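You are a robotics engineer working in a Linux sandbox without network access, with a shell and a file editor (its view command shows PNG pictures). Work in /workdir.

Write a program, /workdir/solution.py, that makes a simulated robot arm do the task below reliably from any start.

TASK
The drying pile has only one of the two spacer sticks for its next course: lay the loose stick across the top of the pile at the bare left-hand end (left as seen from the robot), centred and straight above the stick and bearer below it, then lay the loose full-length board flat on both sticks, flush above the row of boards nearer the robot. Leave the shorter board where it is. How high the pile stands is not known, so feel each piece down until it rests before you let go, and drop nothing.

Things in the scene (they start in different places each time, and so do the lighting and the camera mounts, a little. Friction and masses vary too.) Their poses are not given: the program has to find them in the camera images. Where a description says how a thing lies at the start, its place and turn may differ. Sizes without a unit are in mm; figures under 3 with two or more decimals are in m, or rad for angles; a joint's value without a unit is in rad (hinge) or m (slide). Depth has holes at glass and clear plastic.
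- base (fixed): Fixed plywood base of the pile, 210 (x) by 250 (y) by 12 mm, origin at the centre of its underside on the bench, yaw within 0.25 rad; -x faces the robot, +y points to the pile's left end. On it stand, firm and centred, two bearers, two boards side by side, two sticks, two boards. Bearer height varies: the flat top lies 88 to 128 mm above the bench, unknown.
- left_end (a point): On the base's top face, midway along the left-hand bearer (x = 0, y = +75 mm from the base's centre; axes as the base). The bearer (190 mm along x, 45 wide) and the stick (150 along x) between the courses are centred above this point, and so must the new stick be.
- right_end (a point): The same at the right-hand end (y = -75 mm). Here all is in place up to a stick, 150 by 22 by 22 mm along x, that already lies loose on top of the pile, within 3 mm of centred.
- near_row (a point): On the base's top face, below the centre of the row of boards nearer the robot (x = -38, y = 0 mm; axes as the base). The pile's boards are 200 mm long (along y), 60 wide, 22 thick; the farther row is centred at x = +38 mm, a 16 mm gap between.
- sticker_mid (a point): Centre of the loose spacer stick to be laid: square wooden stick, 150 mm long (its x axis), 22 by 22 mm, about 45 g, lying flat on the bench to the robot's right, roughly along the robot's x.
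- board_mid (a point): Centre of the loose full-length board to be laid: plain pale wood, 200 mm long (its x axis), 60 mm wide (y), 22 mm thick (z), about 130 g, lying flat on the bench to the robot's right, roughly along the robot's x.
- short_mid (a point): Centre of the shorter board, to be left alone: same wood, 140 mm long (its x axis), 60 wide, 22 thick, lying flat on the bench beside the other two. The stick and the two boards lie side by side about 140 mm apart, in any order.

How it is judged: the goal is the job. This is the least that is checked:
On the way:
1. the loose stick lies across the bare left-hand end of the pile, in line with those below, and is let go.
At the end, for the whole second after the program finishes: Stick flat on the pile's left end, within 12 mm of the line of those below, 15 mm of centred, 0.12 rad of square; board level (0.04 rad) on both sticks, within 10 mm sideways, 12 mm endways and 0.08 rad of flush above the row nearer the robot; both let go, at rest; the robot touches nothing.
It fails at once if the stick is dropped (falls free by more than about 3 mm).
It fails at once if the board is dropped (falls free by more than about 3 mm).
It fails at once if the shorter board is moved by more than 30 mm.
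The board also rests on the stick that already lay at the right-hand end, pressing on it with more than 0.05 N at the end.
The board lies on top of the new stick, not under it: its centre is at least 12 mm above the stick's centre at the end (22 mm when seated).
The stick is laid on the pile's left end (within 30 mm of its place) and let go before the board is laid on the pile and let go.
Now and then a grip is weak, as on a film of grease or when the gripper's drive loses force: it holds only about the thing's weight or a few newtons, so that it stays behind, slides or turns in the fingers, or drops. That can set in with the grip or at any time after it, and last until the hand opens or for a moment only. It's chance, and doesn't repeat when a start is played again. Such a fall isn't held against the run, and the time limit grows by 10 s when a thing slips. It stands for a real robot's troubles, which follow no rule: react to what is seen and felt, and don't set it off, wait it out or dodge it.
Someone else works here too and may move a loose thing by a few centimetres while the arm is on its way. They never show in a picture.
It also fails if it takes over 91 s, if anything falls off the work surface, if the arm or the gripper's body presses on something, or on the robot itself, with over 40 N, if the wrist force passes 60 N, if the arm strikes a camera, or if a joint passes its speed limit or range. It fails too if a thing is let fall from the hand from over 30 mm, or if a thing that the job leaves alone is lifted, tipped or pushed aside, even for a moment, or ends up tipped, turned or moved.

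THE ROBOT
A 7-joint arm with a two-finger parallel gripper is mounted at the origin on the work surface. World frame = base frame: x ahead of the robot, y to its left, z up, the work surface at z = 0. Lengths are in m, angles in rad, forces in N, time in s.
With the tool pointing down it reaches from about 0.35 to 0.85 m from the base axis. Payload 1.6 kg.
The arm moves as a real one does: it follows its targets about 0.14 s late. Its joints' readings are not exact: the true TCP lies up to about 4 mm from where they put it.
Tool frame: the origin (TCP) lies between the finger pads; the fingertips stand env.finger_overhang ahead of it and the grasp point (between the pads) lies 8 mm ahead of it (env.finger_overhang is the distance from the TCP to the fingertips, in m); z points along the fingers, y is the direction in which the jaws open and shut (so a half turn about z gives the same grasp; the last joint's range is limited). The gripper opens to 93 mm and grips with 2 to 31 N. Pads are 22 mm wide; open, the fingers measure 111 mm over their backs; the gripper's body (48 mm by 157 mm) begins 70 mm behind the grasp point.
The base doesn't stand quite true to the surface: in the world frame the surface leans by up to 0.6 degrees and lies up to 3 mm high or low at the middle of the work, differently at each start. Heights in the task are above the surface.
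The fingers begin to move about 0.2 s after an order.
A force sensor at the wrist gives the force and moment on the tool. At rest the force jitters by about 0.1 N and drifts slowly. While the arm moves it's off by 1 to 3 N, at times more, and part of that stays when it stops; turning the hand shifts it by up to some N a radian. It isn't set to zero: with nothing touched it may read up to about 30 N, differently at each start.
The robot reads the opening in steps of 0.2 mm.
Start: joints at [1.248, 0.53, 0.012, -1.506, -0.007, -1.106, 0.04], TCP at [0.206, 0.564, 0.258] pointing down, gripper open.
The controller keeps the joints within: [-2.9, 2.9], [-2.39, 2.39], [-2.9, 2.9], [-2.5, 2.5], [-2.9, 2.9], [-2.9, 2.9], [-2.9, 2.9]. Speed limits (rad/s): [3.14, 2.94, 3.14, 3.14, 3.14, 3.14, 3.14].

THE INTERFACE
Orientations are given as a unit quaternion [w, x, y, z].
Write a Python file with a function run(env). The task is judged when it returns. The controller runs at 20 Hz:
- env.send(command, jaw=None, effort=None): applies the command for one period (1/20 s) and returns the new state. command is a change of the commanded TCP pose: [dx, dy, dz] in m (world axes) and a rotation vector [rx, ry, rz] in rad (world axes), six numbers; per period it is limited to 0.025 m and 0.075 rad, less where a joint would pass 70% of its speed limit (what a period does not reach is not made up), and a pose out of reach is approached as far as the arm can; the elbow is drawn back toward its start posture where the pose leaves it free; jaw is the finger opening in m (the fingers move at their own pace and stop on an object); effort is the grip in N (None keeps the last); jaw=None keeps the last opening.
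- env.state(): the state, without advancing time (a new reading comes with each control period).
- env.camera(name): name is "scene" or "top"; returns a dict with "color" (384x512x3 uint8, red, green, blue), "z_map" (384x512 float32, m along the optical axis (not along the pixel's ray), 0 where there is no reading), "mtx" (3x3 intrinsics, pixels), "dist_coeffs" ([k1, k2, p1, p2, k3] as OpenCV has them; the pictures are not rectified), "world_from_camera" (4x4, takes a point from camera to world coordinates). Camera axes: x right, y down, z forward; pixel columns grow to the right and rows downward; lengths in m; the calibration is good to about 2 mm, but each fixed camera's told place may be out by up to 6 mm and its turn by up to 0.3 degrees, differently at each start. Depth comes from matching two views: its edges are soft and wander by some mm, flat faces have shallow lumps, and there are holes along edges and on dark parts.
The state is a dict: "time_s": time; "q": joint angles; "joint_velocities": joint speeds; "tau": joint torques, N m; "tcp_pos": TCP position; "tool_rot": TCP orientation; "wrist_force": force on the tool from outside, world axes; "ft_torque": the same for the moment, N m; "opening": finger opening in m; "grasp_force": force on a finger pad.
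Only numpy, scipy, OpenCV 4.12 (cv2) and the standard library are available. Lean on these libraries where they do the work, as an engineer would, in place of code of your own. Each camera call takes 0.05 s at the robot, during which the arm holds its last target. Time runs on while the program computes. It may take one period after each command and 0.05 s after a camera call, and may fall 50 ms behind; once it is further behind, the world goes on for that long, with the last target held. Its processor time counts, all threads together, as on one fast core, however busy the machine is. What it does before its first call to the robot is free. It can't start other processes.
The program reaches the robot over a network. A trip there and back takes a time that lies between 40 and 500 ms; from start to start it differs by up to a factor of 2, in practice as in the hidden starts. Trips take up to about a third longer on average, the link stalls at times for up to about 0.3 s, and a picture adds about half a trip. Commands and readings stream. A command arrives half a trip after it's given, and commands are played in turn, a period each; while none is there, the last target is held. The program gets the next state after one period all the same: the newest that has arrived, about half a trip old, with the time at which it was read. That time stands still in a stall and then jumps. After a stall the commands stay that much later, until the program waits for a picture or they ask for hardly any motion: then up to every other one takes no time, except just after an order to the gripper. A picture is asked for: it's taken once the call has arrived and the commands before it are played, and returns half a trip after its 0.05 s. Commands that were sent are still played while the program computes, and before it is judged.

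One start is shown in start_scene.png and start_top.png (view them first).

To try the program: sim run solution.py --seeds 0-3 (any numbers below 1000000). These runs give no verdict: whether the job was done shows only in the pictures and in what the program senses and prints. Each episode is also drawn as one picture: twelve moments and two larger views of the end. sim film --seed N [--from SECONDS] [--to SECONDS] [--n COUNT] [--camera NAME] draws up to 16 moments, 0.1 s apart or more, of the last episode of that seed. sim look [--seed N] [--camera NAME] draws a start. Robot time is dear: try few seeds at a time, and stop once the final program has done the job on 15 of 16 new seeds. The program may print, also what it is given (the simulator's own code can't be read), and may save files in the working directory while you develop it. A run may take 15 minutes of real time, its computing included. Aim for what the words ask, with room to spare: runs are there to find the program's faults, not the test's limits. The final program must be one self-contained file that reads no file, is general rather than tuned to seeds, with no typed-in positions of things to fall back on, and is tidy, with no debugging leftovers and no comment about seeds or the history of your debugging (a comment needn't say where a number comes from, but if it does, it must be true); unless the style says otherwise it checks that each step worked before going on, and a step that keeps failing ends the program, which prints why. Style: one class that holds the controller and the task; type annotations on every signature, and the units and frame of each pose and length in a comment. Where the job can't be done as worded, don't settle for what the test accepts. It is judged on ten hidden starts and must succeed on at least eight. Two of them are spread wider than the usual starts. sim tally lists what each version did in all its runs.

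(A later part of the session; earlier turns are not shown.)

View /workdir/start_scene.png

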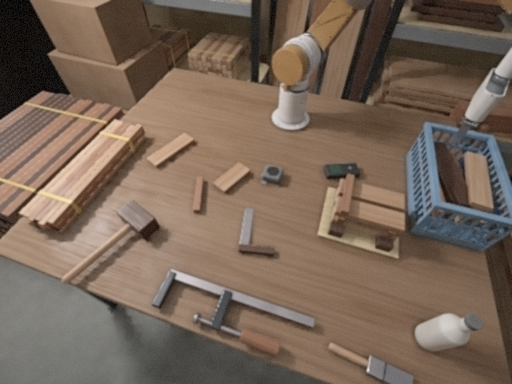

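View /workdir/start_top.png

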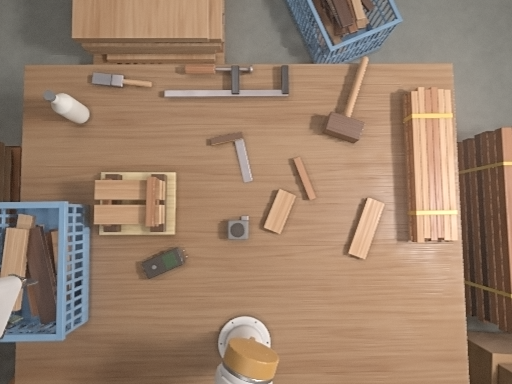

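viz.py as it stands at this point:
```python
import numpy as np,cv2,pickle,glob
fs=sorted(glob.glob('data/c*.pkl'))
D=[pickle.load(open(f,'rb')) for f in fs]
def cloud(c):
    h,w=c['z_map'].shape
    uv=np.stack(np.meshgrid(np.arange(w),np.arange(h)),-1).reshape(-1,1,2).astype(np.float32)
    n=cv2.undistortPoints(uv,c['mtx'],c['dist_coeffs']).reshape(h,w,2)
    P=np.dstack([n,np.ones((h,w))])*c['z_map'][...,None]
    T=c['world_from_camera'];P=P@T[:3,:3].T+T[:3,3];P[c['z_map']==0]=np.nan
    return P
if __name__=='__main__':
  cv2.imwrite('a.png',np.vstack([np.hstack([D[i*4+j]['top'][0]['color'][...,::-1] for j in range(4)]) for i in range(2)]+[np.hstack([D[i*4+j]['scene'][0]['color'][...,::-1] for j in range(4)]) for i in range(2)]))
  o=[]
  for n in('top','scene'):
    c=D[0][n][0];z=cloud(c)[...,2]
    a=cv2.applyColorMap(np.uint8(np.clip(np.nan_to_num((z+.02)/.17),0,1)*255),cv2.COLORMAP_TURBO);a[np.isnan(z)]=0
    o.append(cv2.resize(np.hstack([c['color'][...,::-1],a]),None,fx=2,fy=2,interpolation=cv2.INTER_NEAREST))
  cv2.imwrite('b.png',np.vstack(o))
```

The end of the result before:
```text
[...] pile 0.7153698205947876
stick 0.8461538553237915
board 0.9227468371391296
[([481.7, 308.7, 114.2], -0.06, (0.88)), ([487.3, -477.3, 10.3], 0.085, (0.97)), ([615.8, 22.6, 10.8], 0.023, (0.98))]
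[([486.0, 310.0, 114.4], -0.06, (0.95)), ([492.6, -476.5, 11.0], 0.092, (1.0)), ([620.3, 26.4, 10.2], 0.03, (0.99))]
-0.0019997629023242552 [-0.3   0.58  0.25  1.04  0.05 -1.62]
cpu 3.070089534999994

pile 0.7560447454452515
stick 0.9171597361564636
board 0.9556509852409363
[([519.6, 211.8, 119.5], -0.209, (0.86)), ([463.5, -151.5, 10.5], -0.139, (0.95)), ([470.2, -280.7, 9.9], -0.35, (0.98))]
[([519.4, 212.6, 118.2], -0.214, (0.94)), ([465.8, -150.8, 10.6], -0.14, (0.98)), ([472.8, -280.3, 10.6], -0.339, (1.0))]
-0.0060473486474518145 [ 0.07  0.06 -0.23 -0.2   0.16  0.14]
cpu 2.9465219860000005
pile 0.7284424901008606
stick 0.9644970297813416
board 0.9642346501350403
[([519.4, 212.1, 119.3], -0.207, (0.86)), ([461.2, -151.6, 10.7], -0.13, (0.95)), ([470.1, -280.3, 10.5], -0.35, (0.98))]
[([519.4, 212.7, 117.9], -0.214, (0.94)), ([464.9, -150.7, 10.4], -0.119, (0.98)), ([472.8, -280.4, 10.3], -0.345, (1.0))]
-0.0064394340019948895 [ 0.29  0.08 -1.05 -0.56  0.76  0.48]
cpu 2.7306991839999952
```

```bash
cd /workdir; cat > probe_tail.py <<'E'
import pickle
class Rec:
    def __init__(s,e): s.e=e;s.log=[];s.pics=[];s.finger_overhang=e.finger_overhang
    def state(s): return s.e.state()
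    def send(s,c,jaw=None,effort=None):
        r=s.e.send(c,jaw=jaw,effort=effort);s.log.append((np.array(c),jaw,effort,r));return r
    def camera(s,n):
        c=s.e.camera(n);s.pics.append((n,c,s.e.state()));return c
def run(env):
    env=Rec(env);p=PileStacker(env);p._survey();s=env.state();print('t',s['time_s'])
    T=np.eye(4);T[:3,:3]=Rotation.from_quat(s['tool_rot'],scalar_first=True).as_matrix();T[:3,3]=s['tcp_pos']
    def go(G,v=.35,jaw=None):
        nonlocal T
        G=p.world_from_bench@G;d=G[:3,3]-T[:3,3];r=Rotation.from_matrix(G[:3,:3]@T[:3,:3].T).as_rotvec()
        n=int(max(np.linalg.norm(d)/v,np.linalg.norm(r)/1.0,.2)*20*1.57)+1
        for k in np.diff((1-np.cos(np.linspace(0,np.pi,n+1)))/2): env.send(np.r_[d,r]*k,jaw=jaw)
        T=G
    def wait(n,**k):
        for i in range(n): s=env.send(np.zeros(6),**k)
        return s
    def feel():
        f0=wait(10)['wrist_force'][2]
        for i in range(120):
            s=env.send([0,0,-.0002,0,0,0]);T[2,3]-=.0002
            if s['wrist_force'][2]-f0>4:break
        wait(15)
    def pic(): wait(8);env.camera('top');env.camera('scene')
    down=p._pose(turn=(np.pi,0,0))
    def at(P,z): G=P@down;G[2,3]=z;return G
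    for name,G,jaw in(('stick',p.pile@p._pose((0,.075,.011)),.055),('board',p.pile@p._pose((-.038,0,.033),(0,0,np.pi/2)),.093)):
        P=p.pieces[name]
        go(at(P,.26),jaw=jaw);go(at(P,.085));pic();go(at(P,.031),.15)
        feel();print('touch z',(np.linalg.inv(p.world_from_bench)@T)[2,3],T[2,3])
        H=np.linalg.inv(p.world_from_bench)@T;z=H[2,3]+.006;go(at(P,z));wait(25,jaw=0,effort=25)
        go(at(P,.24));go(at(G,.24));go(at(G,G[2,3]-.011+z+.025));pic()
        go(at(G,G[2,3]-.011+z+.006));feel();wait(15,effort=4);wait(15,jaw=jaw);go(at(G,.26));pic()
    pickle.dump((env.log,env.pics),open('/workdir/data/probe.pkl','wb'))
E
cat solution.py probe_tail.py > probe.py; sim run probe.py --seeds 0; ls pics
```

```text
seed 0: ran (51.55 s, 0.71 s of it while the program computed)
  peaks (forces smoothed over 0.04 s; joint_speed as a share of its limit): {'wrist_N': 19.47, 'joint_speed': 0.24}
  printed:
    pile 0.718881368637085
    stick 0.9415204524993896
    board 0.9599428176879883
    [([587.8, 326.8, 111.8], -0.237, np.float64(0.89)), ([556.0, -175.9, 10.9], -0.222, np.float64(0.96)), ([416.7, -316.9, 11.2], -0.388, np.float64(0.99))]
    [([579.3, 323.2, 111.9], -0.229, np.float64(0.94)), ([547.1, -176.8, 10.0], -0.206, np.float64(1.0)), ([407.9, -318.4, 10.3], -0.393, np.float64(1.0))]
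    0.0009816307116508392 [ 0.13614754  1.54875047  0.08694377 -1.18465525 -0.22309131 -0.36409522]
    t 1.2667
    touch z 0.017800467517867534 0.02193831510385366
    touch z 0.017800467517867534 0.021068983969155082
seed 0 drawn, picture: /workdir/pics/film_9_0.png
1 run
film_9_0.png
```

View /workdir/pics/film_9_0.png

```bash
cd /workdir; python3 -c "import matplotlib" ; cat > an2.py <<'E'
from viz import *
np.set_printoptions(linewidth=250,precision=2,suppress=True)
log,pics=pickle.load(open('data/probe.pkl','rb'))
cmd=log[0][3]['tcp_pos']+np.cumsum([l[0][:3] for l in log],0)
f0=log[0][3]['wrist_force'];m0=log[0][3]['ft_torque']
for i,(c,j,e,s) in enumerate(log):
  if i%(3 if np.abs(c).max()<.001 else 6)==0: print(i,'%.2f'%s['time_s'],'z%.1f'%(cmd[i][2]*1e3),(s['tcp_pos']-cmd[i])*1e3,s['wrist_force']-f0,s['ft_torque']-m0,'%.1f %.1f'%(s['opening']*1e3,s['grasp_force']))
o=[]
for n,c,s in pics[2:]:
    o.append(c['color'][60:330,60:450,::-1])
cv2.imwrite('a.png',cv2.resize(np.vstack([np.hstack(o[i:i+4]) for i in(0,4,8)]),None,fx=1.3,fy=1.3))
E
python3 an2.py
```

View /workdir/a.png

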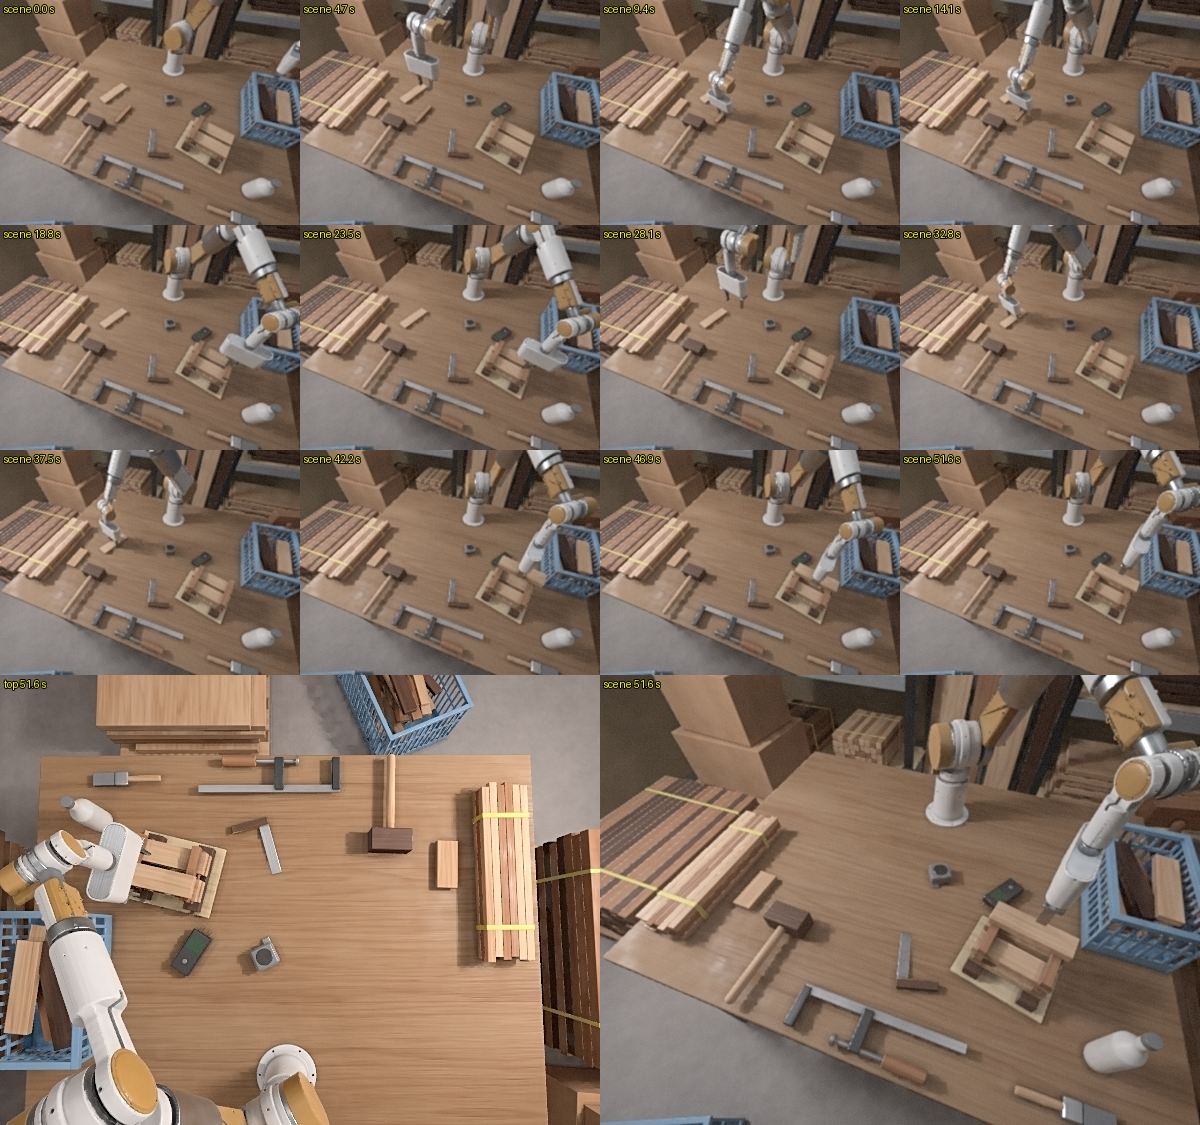

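```text
0 1.32 z257.3 [-0.16  0.33 -0.  ] [0. 0. 0.] [0. 0. 0.] 93.2 0.0
6 1.62 z257.5 [-7.61 16.18  0.02] [-0.19  0.24  0.21] [0.01 0.01 0.01] 93.2 0.0
12 1.92 z257.8 [-18.36  39.43  -0.28] [0.65 0.19 0.44] [0.01 0.01 0.01] 55.6 0.0
18 2.22 z258.4 [-27.79  60.27  -0.2 ] [-1.06 -0.47  0.53] [-0.    0.02  0.01] 55.0 0.0
24 2.52 z259.1 [-35.8   77.52  -0.18] [-0.73 -0.3  -0.35] [-0.02  0.02  0.02] 55.0 0.0
30 2.82 z259.9 [-41.56  89.78  -0.11] [ 0.78  0.53 -0.12] [-0.04  0.04  0.02] 55.0 0.0
36 3.12 z260.7 [-44.71  96.29  -0.02] [ 1.45  0.01 -0.51] [-0.07  0.05  0.03] 55.0 0.0
42 3.42 z261.6 [-44.97  96.69   0.15] [-0.66 -0.69  1.52] [-0.08  0.04  0.04] 55.0 0.0
48 3.72 z262.4 [-43.11  90.52  -0.02] [ 0.41 -1.36  0.23] [-0.1   0.09  0.06] 55.0 0.0
54 4.02 z263.1 [-37.8   78.72  -0.05] [0.66 0.16 0.93] [-0.11  0.12  0.07] 55.0 0.0
60 4.32 z263.6 [-30.28  60.83   0.16] [ 1.54 -1.37  0.25] [-0.12  0.14  0.08] 55.0 0.0
66 4.62 z264.0 [-20.67  39.78   0.22] [ 1.49 -2.06  0.02] [-0.12  0.16  0.09] 55.0 0.0
72 4.92 z264.1 [-9.21 16.7   0.32] [ 1.72 -1.69  0.41] [-0.13  0.17  0.1 ] 55.0 0.0
78 5.22 z225.2 [-0.49  0.93 38.95] [ 1.68 -2.21  0.5 ] [-0.13  0.17  0.1 ] 55.0 0.0
84 5.52 z128.0 [  1.74  -0.81 101.17] [ 0.08 -2.7   2.41] [-0.12  0.19  0.11] 55.0 0.0
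90 5.82 z89.1 [ 0.25  0.37 43.33] [ 1.54 -2.65  0.16] [-0.11  0.18  0.1 ] 55.0 0.0
93 5.97 z89.1 [-1.09  0.99  8.83] [ 2.49 -1.68  0.53] [-0.12  0.17  0.1 ] 55.0 0.0
96 6.12 z89.1 [-0.58  0.79 -0.21] [ 1.13 -1.35 -0.2 ] [-0.11  0.17  0.1 ] 55.0 0.0
102 7.08 z69.1 [ 0.22  0.09 20.24] [ 1.24 -1.45  0.23] [-0.11  0.18  0.11] 55.0 0.0
108 7.38 z36.1 [ 0.73 -0.06 34.51] [ 1.89 -1.36  0.38] [-0.11  0.18  0.11] 55.0 0.0
111 7.53 z35.1 [-0.52  0.33 13.98] [ 1.4  -1.   -0.33] [-0.11  0.17  0.1 ] 55.0 0.0
114 7.67 z35.1 [-1.11  0.53  0.68] [ 0.74 -1.49 -0.5 ] [-0.11  0.17  0.11] 55.0 0.0
117 7.83 z35.1 [-0.15  0.17 -0.24] [ 1.4  -1.32 -0.13] [-0.12  0.18  0.1 ] 55.0 0.0
120 7.97 z34.9 [0.46 0.12 0.93] [ 1.14 -1.6   0.1 ] [-0.11  0.17  0.11] 55.0 0.0
123 8.12 z34.3 [0.32 0.21 1.32] [ 1.18 -1.49  0.15] [-0.11  0.18  0.1 ] 55.0 0.0
126 8.28 z33.7 [0.21 0.21 1.5 ] [ 1.45 -1.47  0.06] [-0.11  0.18  0.1 ] 55.0 0.0
129 8.43 z33.1 [0.17 0.22 1.5 ] [ 1.3  -1.66  0.21] [-0.11  0.18  0.1 ] 55.0 0.0
132 8.57 z32.5 [0.18 0.22 1.53] [ 1.3  -1.68  0.02] [-0.11  0.18  0.1 ] 55.0 0.0
135 8.72 z31.9 [0.2  0.21 1.59] [ 1.49 -1.53  0.25] [-0.12  0.17  0.1 ] 55.0 0.0
138 8.88 z31.3 [0.25 0.21 1.69] [ 1.21 -1.71 -0.13] [-0.11  0.18  0.1 ] 55.0 0.0
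141 9.03 z30.7 [0.3  0.19 1.81] [ 1.25 -1.65  0.36] [-0.12  0.18  0.1 ] 55.0 0.0
144 9.18 z30.1 [0.27 0.2  1.74] [ 1.18 -1.68  0.22] [-0.12  0.18  0.11] 55.0 0.0
147 9.32 z29.5 [0.17 0.22 1.52] [ 1.32 -1.5   0.22] [-0.11  0.18  0.11] 55.0 0.0
150 9.47 z28.9 [0.15 0.22 1.46] [ 1.36 -1.6   0.3 ] [-0.12  0.18  0.1 ] 55.0 0.0
153 9.62 z28.3 [0.15 0.23 1.45] [ 1.57 -1.54  0.41] [-0.12  0.18  0.1 ] 55.0 0.0
156 9.78 z27.7 [0.14 0.23 1.44] [ 1.19 -1.68  0.25] [-0.12  0.18  0.1 ] 55.0 0.0
159 9.93 z27.1 [0.14 0.22 1.44] [ 1.45 -1.61  0.01] [-0.12  0.18  0.1 ] 55.0 0.0
162 10.07 z26.5 [0.14 0.22 1.44] [ 1.07 -1.56  0.34] [-0.12  0.18  0.1 ] 55.0 0.0
165 10.22 z25.9 [0.14 0.23 1.44] [ 1.02 -1.38  0.38] [-0.11  0.17  0.1 ] 55.0 0.0
168 10.38 z25.3 [0.14 0.23 1.44] [ 1.35 -1.72  0.26] [-0.12  0.18  0.1 ] 55.0 0.0
171 10.53 z24.7 [0.14 0.23 1.43] [ 1.29 -1.64  0.24] [-0.11  0.18  0.11] 55.0 0.0
174 10.68 z24.1 [0.14 0.22 1.43] [ 1.32 -1.61  0.47] [-0.11  0.18  0.11] 55.0 0.0
177 10.82 z23.5 [0.14 0.23 1.43] [ 1.23 -1.87  0.17] [-0.12  0.18  0.1 ] 55.0 0.0
180 10.97 z22.9 [0.14 0.23 1.44] [ 1.31 -1.81  0.25] [-0.11  0.18  0.1 ] 55.0 0.0
183 11.12 z22.3 [0.14 0.23 1.44] [ 1.19 -1.69  0.17] [-0.11  0.17  0.1 ] 55.0 0.0
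186 11.28 z21.9 [0.17 0.2  1.65] [-0.39 -0.17  6.87] [-0.05  0.49  0.05] 55.0 3.4
189 11.43 z21.9 [0.18 0.18 1.57] [-1.24  0.78 12.2 ] [-0.01  0.75  0.02] 55.0 6.1
192 11.57 z21.9 [0.19 0.17 1.51] [-2.44  1.77 17.18] [ 0.07  0.98 -0.01] 55.0 8.5
195 11.72 z21.9 [0.2  0.17 1.5 ] [-2.69  1.99 18.55] [ 0.11  1.02 -0.02] 55.0 9.2
198 11.88 z21.9 [0.2  0.17 1.5 ] [-2.64  1.88 18.41] [ 0.11  1.01 -0.02] 55.0 9.2
201 12.03 z22.2 [0.2  0.17 1.2 ] [-2.65  1.9  18.32] [ 0.1   1.02 -0.02] 55.0 9.1
204 12.18 z25.6 [ 0.2   0.13 -2.17] [-2.56  1.82 18.42] [ 0.1   1.01 -0.02] 55.0 9.1
207 12.32 z27.9 [ 0.19  0.12 -4.42] [-1.08  0.58 10.47] [-0.04  0.68  0.02] 55.0 5.2
210 12.47 z27.9 [-0.02  0.3  -3.35] [ 0.82 -1.22  0.36] [-0.11  0.17  0.11] 55.0 0.0
213 12.62 z27.9 [ 0.08  0.19 -0.44] [ 1.28 -1.49  0.28] [-0.11  0.17  0.1 ] 55.0 0.0
216 12.78 z27.9 [0.21 0.19 0.16] [ 1.14 -1.49 -0.05] [-0.11  0.18  0.1 ] 44.8 0.0
219 12.93 z27.9 [0.24 0.17 0.14] [ 1.18 -1.3   1.21] [-0.09  0.2   0.1 ] 21.9 25.0
222 13.07 z27.9 [0.22 0.18 0.14] [ 1.66 -1.62  0.34] [-0.15  0.13  0.11] 21.9 25.0
225 13.22 z27.9 [0.11 0.24 0.14] [ 1.35 -1.78  0.35] [-0.14  0.13  0.11] 21.9 25.0
228 13.38 z27.9 [0.03 0.27 0.14] [ 1.55 -1.57  0.1 ] [-0.13  0.14  0.1 ] 21.9 25.0
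231 13.53 z27.9 [-0.01  0.29  0.15] [ 1.45 -1.7   0.1 ] [-0.14  0.14  0.11] 21.9 25.0
234 13.68 z33.2 [-0.03  0.34 -5.14] [ 1.19 -1.4   0.03] [-0.12  0.17  0.1 ] 21.9 25.0
240 13.97 z102.6 [ -1.48   1.33 -69.98] [ 0.24 -1.52  0.33] [-0.12  0.17  0.11] 21.9 25.0
246 14.28 z199.6 [ -1.01   1.11 -99.74] [ 1.38 -2.44 -0.86] [-0.12  0.17  0.11] 21.9 25.0
252 14.57 z244.1 [  0.25   0.33 -46.33] [ 1.19 -2.16  0.43] [-0.12  0.17  0.11] 21.9 25.0
258 14.88 z244.3 [ -1.07 -18.48   0.61] [ 1.3  -2.03 -0.09] [-0.12  0.18  0.11] 21.9 25.0
264 15.18 z244.7 [ -4.99 -54.47  -1.66] [ 1.13 -1.34 -0.23] [-0.14  0.17  0.1 ] 21.9 25.0
270 15.47 z245.4 [ -7.01 -82.68  -0.47] [ 1.42 -2.07 -0.28] [-0.14  0.18  0.1 ] 21.9 25.0
276 15.78 z246.2 [  -8.75 -101.07   -0.62] [ 2.18 -1.23 -0.32] [-0.13  0.17  0.1 ] 21.9 25.0
282 16.07 z247.0 [  -9.76 -106.24   -0.14] [ 2.22 -2.21  0.25] [-0.12  0.17  0.1 ] 21.9 25.0
288 16.38 z247.7 [ -9.2  -97.41  -0.17] [ 0.4  -3.16 -0.63] [-0.11  0.18  0.1 ] 21.9 25.0
294 16.68 z248.3 [ -7.61 -75.66  -0.27] [ 0.62 -0.2   0.6 ] [-0.1   0.17  0.1 ] 21.9 25.0
300 16.98 z248.7 [ -5.17 -43.88  -0.46] [ 0.66 -1.29 -0.33] [-0.1   0.18  0.11] 21.9 25.0
306 17.27 z237.1 [-2.05 -8.71 11.13] [ 1.52 -1.38 -0.31] [-0.09  0.17  0.11] 21.9 25.0
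312 17.57 z169.3 [ 1.66  0.91 69.76] [ 0.91 -0.28  0.09] [-0.1   0.17  0.11] 21.9 25.0
315 17.73 z169.3 [ 1.07  0.1  31.03] [-0.23 -1.75 -0.84] [-0.11  0.18  0.11] 21.9 25.0
318 17.88 z169.3 [-1.18 -0.98  1.11] [ 1.48 -1.24 -2.23] [-0.11  0.19  0.1 ] 21.9 25.0
321 18.68 z168.4 [0.2  0.25 1.31] [ 1.39 -1.56 -0.29] [-0.11  0.17  0.1 ] 21.9 25.0
324 18.82 z157.7 [ 0.21  0.17 11.92] [ 1.37 -1.68 -0.36] [-0.12  0.18  0.1 ] 21.9 25.0
327 18.98 z150.3 [ 0.85  0.54 18.46] [ 1.05 -1.71 -0.23] [-0.12  0.18  0.11] 21.9 25.0
330 19.12 z150.3 [0.68 0.47 9.1 ] [ 0.66 -2.33  0.17] [-0.11  0.18  0.11] 21.9 25.0
333 19.27 z150.3 [-0.48 -0.15 -0.48] [ 0.67 -1.62 -0.91] [-0.12  0.17  0.1 ] 21.9 25.0
336 19.43 z150.3 [-0.13  0.07 -0.79] [ 1.22 -1.48 -0.54] [-0.11  0.18  0.11] 21.9 25.0
339 19.57 z149.9 [0.   0.13 0.28] [ 1.43 -1.53 -0.41] [-0.11  0.18  0.1 ] 21.9 25.0
342 19.73 z149.3 [-0.    0.14  1.06] [ 1.28 -1.48 -0.3 ] [-0.11  0.17  0.11] 21.9 25.0
345 19.88 z148.7 [0.13 0.22 1.67] [ 1.07 -1.67 -0.4 ] [-0.11  0.17  0.11] 21.9 25.0
348 20.02 z148.1 [0.35 0.35 2.24] [ 1.19 -1.48 -0.23] [-0.12  0.18  0.11] 21.9 25.0
351 20.18 z147.5 [0.46 0.44 2.13] [ 1.47 -1.64 -0.03] [-0.11  0.18  0.1 ] 21.9 25.0
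354 20.32 z146.9 [0.35 0.37 1.71] [ 1.46 -1.46 -0.45] [-0.12  0.18  0.1 ] 21.9 25.0
357 20.48 z146.3 [0.22 0.28 1.53] [ 1.3  -1.59 -0.27] [-0.12  0.18  0.1 ] 21.9 25.0
360 20.62 z145.7 [0.19 0.26 1.5 ] [ 1.41 -1.52 -0.53] [-0.11  0.18  0.1 ] 21.9 25.0
363 20.77 z145.1 [0.16 0.24 1.47] [ 1.15 -1.71 -0.33] [-0.11  0.17  0.1 ] 21.9 25.0
366 20.93 z144.5 [0.15 0.23 1.45] [ 1.15 -1.6  -0.56] [-0.11  0.18  0.11] 21.9 25.0
369 21.07 z143.9 [0.14 0.23 1.44] [ 1.52 -1.59 -0.49] [-0.12  0.18  0.1 ] 21.9 25.0
372 21.23 z143.3 [0.14 0.23 1.44] [ 1.67 -1.76 -0.37] [-0.11  0.18  0.11] 21.9 25.0
375 21.38 z142.7 [0.14 0.23 1.44] [ 1.14 -1.53 -0.04] [-0.11  0.18  0.1 ] 21.9 25.0
378 21.52 z142.1 [0.14 0.22 1.44] [ 1.16 -1.23 -0.35] [-0.11  0.18  0.11] 21.9 25.0
381 21.68 z141.5 [0.23 0.27 1.84] [ 0.59 -1.73  2.19] [-0.18  0.24  0.1 ] 21.9 25.0
384 21.82 z141.3 [0.36 0.33 2.01] [-0.09 -1.95  6.57] [-0.25  0.46  0.1 ] 21.9 25.0
387 21.98 z141.3 [0.5 0.4 2. ] [-0.93 -2.09  9.24] [-0.3   0.59  0.11] 21.9 25.0
390 22.12 z141.3 [0.56 0.43 2.01] [-1.05 -2.15  9.14] [-0.3   0.61  0.11] 21.9 25.0
393 22.27 z141.3 [0.56 0.43 2.01] [-1.03 -2.17  8.9 ] [-0.3   0.6   0.11] 21.9 25.0
396 22.43 z141.3 [0.26 0.39 0.33] [ 1.51 -1.08  0.56] [-0.08  0.16  0.1 ] 22.0 4.5
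399 22.57 z141.3 [0.16 0.32 0.  ] [ 0.11 -1.43  7.07] [-0.19  0.39  0.1 ] 21.9 25.0
402 22.73 z141.3 [ 0.17  0.32 -0.05] [ 1.15 -1.27  3.42] [-0.07  0.2   0.1 ] 22.0 4.0
405 22.88 z141.3 [ 0.17  0.32 -0.05] [ 1.15 -0.7   4.05] [-0.02  0.19  0.1 ] 22.0 4.0
408 23.02 z141.3 [ 0.17  0.32 -0.05] [ 1.67 -0.62  3.67] [0.01 0.13 0.1 ] 22.0 4.0
411 23.18 z141.3 [ 0.17  0.32 -0.04] [ 1.76 -0.53  3.43] [0.03 0.09 0.1 ] 22.0 4.0
414 23.32 z141.3 [ 0.11  0.18 -0.05] [ 1.61 -0.7   3.07] [0.01 0.11 0.11] 22.0 4.0
417 23.48 z141.3 [ 0.07  0.11 -0.04] [ 1.82 -0.99  2.94] [-0.    0.09  0.11] 22.0 4.0
420 23.62 z141.3 [-0.03  0.01 -0.11] [ 1.44 -1.66  0.08] [-0.12  0.19  0.11] 23.1 0.0
423 23.77 z141.3 [-0.12 -0.08 -0.1 ] [ 1.32 -1.39  0.39] [-0.1   0.17  0.1 ] 51.4 0.0
426 23.93 z141.3 [-0.15 -0.05 -0.1 ] [ 1.35 -1.64  0.08] [-0.11  0.18  0.1 ] 54.9 0.0
432 24.23 z188.5 [ -0.26   0.37 -47.31] [ 1.44 -1.46  0.36] [-0.11  0.18  0.1 ] 55.0 0.0
438 24.52 z266.6 [ -1.15   0.71 -81.68] [ 0.66 -3.66  0.96] [-0.1   0.17  0.1 ] 55.0 0.0
441 24.68 z268.7 [ -0.02   1.58 -34.51] [ 0.67 -1.04  1.4 ] [-0.12  0.18  0.11] 55.0 0.0
444 24.82 z268.7 [ 0.85  1.89 -2.27] [ 1.03 -1.27  0.31] [-0.11  0.18  0.11] 55.0 0.0
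447 24.98 z268.7 [-0.1   0.82  0.77] [ 1.21 -1.77  0.03] [-0.12  0.19  0.11] 55.0 0.0
450 25.78 z268.7 [1.04 3.74 0.14] [ 1.4  -1.36  0.21] [-0.12  0.18  0.11] 55.0 0.0
456 26.08 z268.5 [ 7.68 28.99  0.44] [ 0.96 -1.46  0.88] [-0.09  0.17  0.11] 65.2 0.0
462 26.38 z268.1 [14.5  54.45  0.79] [ 1.48 -3.01  0.16] [-0.1   0.18  0.11] 92.9 0.0
468 26.68 z267.5 [20.47 76.86  1.3 ] [ 0.75 -0.38  0.51] [-0.09  0.18  0.1 ] 93.0 0.0
474 26.98 z266.8 [24.83 93.13  1.73] [-0.36 -2.81  0.13] [-0.1   0.18  0.11] 93.0 0.0
480 27.28 z266.1 [ 27.19 102.07   2.  ] [ 2.33 -1.87 -1.1 ] [-0.1   0.18  0.11] 93.0 0.0
486 27.58 z265.3 [ 27.38 103.04   2.12] [ 1.44 -0.55  0.35] [-0.11  0.19  0.11] 93.0 0.0
492 27.88 z264.6 [25.38 95.99  2.06] [ 1.5  -2.72 -0.32] [-0.11  0.21  0.12] 93.0 0.0
498 28.18 z264.0 [20.71 81.54  1.86] [ 0.65 -1.68 -0.62] [-0.11  0.2   0.12] 93.0 0.0
504 28.48 z263.6 [14.95 60.58  1.49] [-0.18 -2.28 -0.5 ] [-0.12  0.2   0.12] 93.0 0.0
510 28.78 z263.3 [ 7.52 34.27  1.2 ] [ 0.11 -2.71  0.86] [-0.12  0.22  0.12] 93.0 0.0
516 29.08 z256.6 [1.74 7.85 7.1 ] [ 1.31 -1.7   0.42] [-0.12  0.2   0.13] 93.0 0.0
522 29.38 z175.8 [ 1.9  -1.06 81.95] [ 1.16 -2.24  1.69] [-0.1   0.2   0.12] 93.0 0.0
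528 29.68 z94.9 [ 1.62 -0.78 85.69] [ 0.   -1.62 -1.26] [-0.1   0.2   0.12] 93.0 0.0
531 29.83 z88.3 [ 0.63  0.28 43.14] [ 1.8  -0.84 -0.66] [-0.1   0.2   0.12] 93.0 0.0
534 29.98 z88.3 [-0.63  1.36  8.66] [ 1.96 -0.96 -1.55] [-0.11  0.2   0.12] 93.0 0.0
537 30.13 z88.3 [-0.39  1.01 -0.42] [ 0.76 -1.85  0.19] [-0.11  0.2   0.12] 93.0 0.0
540 31.10 z84.6 [0.17 0.19 3.86] [ 1.22 -1.72  0.5 ] [-0.11  0.2   0.12] 93.0 0.0
546 31.40 z47.8 [ 0.8  -0.56 37.39] [ 0.84 -2.08  0.94] [-0.11  0.2   0.13] 93.0 0.0
552 31.70 z34.3 [-0.48  0.52 13.97] [ 1.04 -1.49 -0.04] [-0.1   0.2   0.12] 93.0 0.0
555 31.85 z34.3 [-1.01  0.95  0.73] [ 1.06 -0.92 -0.32] [-0.11  0.2   0.12] 93.0 0.0
558 32.00 z34.3 [-0.1   0.4  -0.17] [ 1.28 -1.8   0.1 ] [-0.11  0.2   0.12] 93.0 0.0
561 32.15 z34.1 [0.48 0.08 0.95] [ 1.36 -1.78  0.44] [-0.11  0.2   0.12] 93.0 0.0
564 32.30 z33.5 [0.36 0.15 1.44] [ 1.47 -1.87  0.2 ] [-0.11  0.2   0.12] 93.0 0.0
567 32.45 z32.9 [0.37 0.1  1.9 ] [ 1.3  -1.79  0.09] [-0.1   0.2   0.13] 93.0 0.0
570 32.60 z32.3 [0.35 0.1  1.93] [ 1.15 -1.95  0.41] [-0.11  0.2   0.12] 93.0 0.0
573 32.75 z31.7 [0.19 0.2  1.57] [ 1.47 -1.83  0.5 ] [-0.11  0.2   0.12] 93.0 0.0
576 32.90 z31.1 [0.15 0.22 1.46] [ 1.19 -1.76  0.31] [-0.1   0.2   0.11] 93.0 0.0
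579 33.05 z30.5 [0.15 0.22 1.46] [ 1.23 -1.69  0.42] [-0.1   0.21  0.12] 93.0 0.0
582 33.20 z29.9 [0.15 0.22 1.45] [ 1.33 -1.79  0.34] [-0.1   0.2   0.12] 93.0 0.0
585 33.35 z29.3 [0.14 0.23 1.43] [ 1.62 -1.92  0.38] [-0.11  0.2   0.12] 93.0 0.0
588 33.50 z28.7 [0.14 0.22 1.44] [ 1.35 -1.6   0.46] [-0.1   0.2   0.12] 93.0 0.0
591 33.65 z28.1 [0.14 0.22 1.44] [ 1.47 -1.7   0.36] [-0.11  0.2   0.13] 93.0 0.0
594 33.80 z27.5 [0.14 0.23 1.44] [ 1.58 -1.85  0.32] [-0.11  0.2   0.12] 93.0 0.0
597 33.95 z26.9 [0.13 0.23 1.44] [ 1.24 -1.84  0.52] [-0.11  0.2   0.12] 93.0 0.0
600 34.10 z26.3 [0.14 0.23 1.44] [ 1.27 -1.84  0.23] [-0.11  0.21  0.13] 93.0 0.0
603 34.25 z25.7 [0.14 0.22 1.44] [ 1.1  -2.01  0.3 ] [-0.11  0.2   0.12] 93.0 0.0
606 34.40 z25.1 [0.14 0.22 1.44] [ 1.38 -1.88  0.06] [-0.11  0.19  0.12] 93.0 0.0
609 34.55 z24.5 [0.14 0.23 1.43] [ 1.15 -1.74  0.39] [-0.1   0.2   0.12] 93.0 0.0
612 34.70 z23.9 [0.13 0.22 1.44] [ 1.3  -1.79  0.36] [-0.11  0.2   0.12] 93.0 0.0
615 34.85 z23.3 [0.14 0.23 1.44] [ 1.37 -1.54  0.22] [-0.11  0.2   0.12] 93.0 0.0
618 35.00 z22.7 [0.13 0.23 1.43] [ 1.25 -1.91  0.06] [-0.11  0.19  0.12] 93.0 0.0
621 35.15 z22.1 [0.14 0.23 1.43] [ 1.43 -2.02  0.15] [-0.1   0.2   0.13] 93.0 0.0
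624 35.30 z21.5 [0.13 0.22 1.44] [ 0.93 -1.8   0.47] [-0.1   0.2   0.12] 93.0 0.0
627 35.45 z21.1 [0.16 0.2  1.62] [ 0.55 -0.14  6.72] [-0.09  0.44  0.06] 93.0 3.2
630 35.60 z21.1 [0.17 0.16 1.53] [-0.08  1.49 12.84] [-0.03  0.68 -0.  ] 93.0 6.2
633 35.75 z21.1 [0.18 0.15 1.49] [-0.41  2.22 15.12] [-0.01  0.81 -0.03] 93.0 7.5
636 35.90 z21.1 [0.18 0.14 1.48] [-0.55  2.45 16.49] [-0.01  0.85 -0.04] 93.0 8.1
639 36.05 z21.1 [0.18 0.14 1.47] [-0.49  2.56 17.09] [-0.01  0.87 -0.05] 93.0 8.5
642 36.20 z21.4 [0.19 0.13 1.16] [-0.59  2.72 18.06] [-0.    0.89 -0.05] 93.0 8.8
648 36.50 z27.1 [ 0.2   0.09 -4.48] [-0.2   1.8  12.79] [ 0.01  0.75 -0.02] 93.0 6.3
651 36.65 z27.1 [-0.09  0.44 -3.27] [ 1.1  -1.98 -0.27] [-0.11  0.21  0.12] 93.0 0.0
654 36.80 z27.1 [ 0.02  0.44 -0.46] [ 1.25 -1.76  0.27] [-0.11  0.2   0.12] 93.0 0.0
657 36.95 z27.1 [0.   0.43 0.08] [ 1.58 -1.6   0.36] [-0.11  0.2   0.12] 82.8 0.0
660 37.10 z27.1 [-0.08  0.38  0.1 ] [ 1.53 -1.95  0.57] [-0.15  0.21  0.12] 59.9 25.0
663 37.25 z27.1 [-0.09  0.38  0.09] [ 1.54 -1.46  0.31] [-0.08  0.17  0.13] 59.9 25.0
666 37.40 z27.1 [-0.1   0.35  0.09] [ 1.51 -1.37  0.7 ] [-0.05  0.19  0.13] 59.9 25.0
669 37.55 z27.1 [-0.1   0.35  0.09] [ 1.45 -1.28  1.55] [-0.04  0.21  0.12] 59.9 25.0
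672 37.70 z27.1 [-0.1   0.34  0.09] [ 1.12 -1.43  0.88] [-0.06  0.24  0.12] 59.9 25.0
678 38.00 z58.7 [ -0.13   0.55 -31.55] [ 1.44 -1.75 -1.13] [-0.11  0.2   0.12] 59.9 25.0
684 38.30 z152.1 [ -1.13   1.6  -95.51] [ 1.33 -1.2  -1.96] [-0.11  0.2   0.12] 59.9 25.0
690 38.60 z231.5 [  0.22   0.45 -81.97] [ 0.46 -1.88 -2.41] [-0.11  0.21  0.12] 59.9 25.0
696 38.90 z243.3 [  0.02  -4.64 -12.25] [ 0.79 -2.6   0.42] [-0.1   0.21  0.12] 59.9 25.0
702 39.20 z243.5 [ -6.53 -32.12  -0.37] [ 0.48 -1.83 -1.68] [-0.15  0.2   0.12] 59.9 25.0
708 39.50 z244.0 [-12.43 -60.4   -0.6 ] [ 0.15 -1.95 -1.44] [-0.14  0.19  0.11] 59.9 25.0
714 39.80 z244.6 [-17.   -83.58  -0.28] [-0.86 -2.72 -2.49] [-0.14  0.17  0.09] 59.9 25.0
720 40.10 z245.4 [-20.22 -98.92  -0.15] [ 0.11 -1.89 -1.04] [-0.13  0.14  0.07] 59.9 25.0
726 40.40 z246.2 [ -21.57 -104.49   -0.17] [ 0.27 -0.42 -0.74] [-0.11  0.08  0.06] 59.9 25.0
732 40.70 z246.9 [-21.42 -99.8    0.17] [ 1.4  -2.82 -0.24] [-0.08  0.06  0.03] 59.9 25.0
738 41.00 z247.6 [-18.7  -85.1    0.12] [-0.16 -0.5  -1.21] [-0.05  0.03  0.02] 59.9 25.0
744 41.30 z248.0 [-14.25 -61.82   0.03] [ 1.53  0.41 -1.67] [-0.02  0.01  0.  ] 59.9 25.0
750 41.60 z248.3 [ -8.47 -32.35  -0.05] [ 0.25 -0.11 -1.3 ] [ 0.02 -0.01  0.01] 59.9 25.0
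756 41.90 z226.0 [-1.77 -4.16 22.39] [-0.15 -0.12 -0.61] [ 0.04 -0.01  0.  ] 59.9 25.0
762 42.20 z190.9 [ 2.13  0.37 39.27] [1.21 1.36 0.07] [ 0.01 -0.    0.01] 59.9 25.0
765 42.35 z190.9 [-0.24 -1.05  6.86] [ 0.6  -0.39 -3.29] [-0.  0.  0.] 59.9 25.0
768 42.50 z190.9 [-0.5  -0.55 -0.82] [-0.41 -0.22 -1.21] [ 0.01 -0.01  0.  ] 59.9 25.0
774 43.46 z172.8 [ 0.26  0.19 18.05] [-0.24  0.25 -0.96] [0. 0. 0.] 59.9 25.0
777 43.61 z171.9 [ 1.53  0.7  13.45] [ 0.18  0.1  -0.78] [ 0.   -0.02  0.01] 59.9 25.0
780 43.76 z171.9 [-0.05 -0.03  1.63] [-0.25  0.3  -1.1 ] [ 0.01 -0.    0.  ] 59.9 25.0
783 43.91 z171.9 [-0.63 -0.12 -1.07] [-0.07  0.02 -1.04] [ 0.01 -0.01  0.01] 59.9 25.0
786 44.06 z171.7 [-0.26  0.04 -0.13] [-0.11 -0.13 -1.1 ] [-0.   -0.01  0.01] 59.9 25.0
789 44.21 z171.1 [0.08 0.2  1.29] [-0.15  0.06 -1.15] [-0.   -0.01  0.  ] 59.9 25.0
792 44.36 z170.5 [0.21 0.26 2.04] [-0.38  0.06 -1.27] [ 0.01 -0.01  0.  ] 59.9 25.0
795 44.51 z169.9 [0.12 0.22 1.62] [ 0.02  0.36 -1.26] [ 0.   -0.01  0.  ] 59.9 25.0
798 44.66 z169.3 [0.1  0.21 1.41] [ 0.22  0.07 -1.2 ] [0.01 0.   0.  ] 59.9 25.0
801 44.81 z168.7 [0.13 0.23 1.44] [-0.27  0.22 -1.14] [ 0.01 -0.01  0.01] 59.9 25.0
804 44.96 z168.1 [0.13 0.23 1.44] [-0.19  0.09 -1.14] [ 0.01 -0.01  0.  ] 59.9 25.0
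807 45.11 z167.5 [0.13 0.23 1.43] [-0.3   0.08 -1.13] [-0.01 -0.01  0.  ] 59.9 25.0
810 45.26 z166.9 [0.13 0.23 1.43] [-0.16  0.06 -1.06] [ 0. -0.  0.] 59.9 25.0
813 45.41 z166.3 [0.13 0.23 1.43] [-0.09  0.25 -1.14] [ 0. -0.  0.] 59.9 25.0
816 45.56 z165.7 [0.13 0.23 1.44] [-0.35 -0.2  -1.13] [ 0.   -0.01  0.  ] 59.9 25.0
819 45.71 z165.1 [0.13 0.22 1.43] [-0.41  0.17 -0.91] [-0.   -0.    0.01] 59.9 25.0
822 45.86 z164.5 [0.13 0.23 1.43] [-0.22  0.15 -1.13] [0. 0. 0.] 59.9 25.0
825 46.01 z163.9 [0.13 0.23 1.43] [-0.16  0.24 -1.08] [ 0.   -0.    0.01] 59.9 25.0
828 46.16 z163.3 [0.15 0.25 1.52] [-0.38  0.42 -0.32] [-0.05  0.05 -0.02] 59.9 25.0
831 46.31 z162.7 [0.24 0.3  1.89] [-1.05 -0.08  2.6 ] [-0.15  0.18 -0.03] 59.9 25.0
834 46.46 z162.5 [0.39 0.35 2.08] [-2.14 -0.18  7.47] [-0.18  0.5  -0.02] 59.9 25.0
837 46.61 z162.5 [0.56 0.43 2.07] [-2.66 -0.71 10.12] [-0.19  0.71 -0.01] 59.9 25.0
840 46.76 z162.5 [0.62 0.46 2.08] [-3.   -0.66 10.8 ] [-0.19  0.75  0.  ] 59.9 25.0
843 46.91 z162.5 [0.62 0.46 2.07] [-3.12 -0.69 10.89] [-0.21  0.8  -0.  ] 59.9 25.0
846 47.06 z162.5 [0.62 0.47 2.08] [-3.29 -0.73 10.96] [-0.23  0.84 -0.  ] 59.9 25.0
849 47.21 z162.5 [0.65 0.48 2.08] [-3.55 -1.   11.37] [-0.23  0.87 -0.  ] 59.9 25.0
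852 47.36 z162.5 [0.85 0.64 1.85] [-1.77 -0.11  7.6 ] [-0.02  0.35  0.08] 60.0 4.0
855 47.51 z162.5 [0.88 0.67 1.71] [-2.28 -0.59  8.34] [-0.07  0.41  0.09] 60.0 4.0
858 47.66 z162.5 [0.88 0.66 1.72] [-2.39 -0.39  8.2 ] [-0.06  0.42  0.08] 60.0 4.0
861 47.81 z162.5 [0.89 0.66 1.72] [-2.19 -0.68  8.5 ] [-0.06  0.45  0.09] 60.0 4.0
864 47.96 z162.5 [0.9  0.67 1.71] [-2.38 -0.59  8.61] [-0.08  0.47  0.07] 60.0 4.0
867 48.11 z162.5 [0.9  0.67 1.72] [-2.36 -0.73  8.39] [-0.09  0.48  0.07] 60.0 4.0
870 48.26 z162.5 [0.95 0.71 1.57] [-0.37 -0.04  0.49] [0.01 0.03 0.  ] 61.1 0.0
873 48.41 z162.5 [0.71 0.56 0.33] [0.05 0.38 0.16] [ 0.   -0.01  0.01] 89.4 0.0
876 48.56 z162.5 [0.54 0.44 0.08] [-0.15  0.17  0.22] [ 0.01 -0.01  0.  ] 92.9 0.0
882 48.86 z215.4 [ -0.06   0.55 -52.76] [-0.09 -0.    0.26] [ 0.02 -0.01  0.01] 93.0 0.0
888 49.16 z268.3 [ -1.09   0.11 -57.93] [0.   0.44 0.15] [ 0.01 -0.01 -0.  ] 93.0 0.0
891 49.31 z268.3 [  0.7    1.18 -12.98] [0.93 1.25 3.34] [0.01 0.   0.01] 93.0 0.0
894 49.46 z268.3 [0.56 0.93 1.17] [-0.06 -0.11  0.65] [0.01 0.   0.01] 93.0 0.0
Traceback (most recent call last):
  File "<string>", line 1, in <module>
    import matplotlib
ModuleNotFoundError: No module named 'matplotlib'
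```

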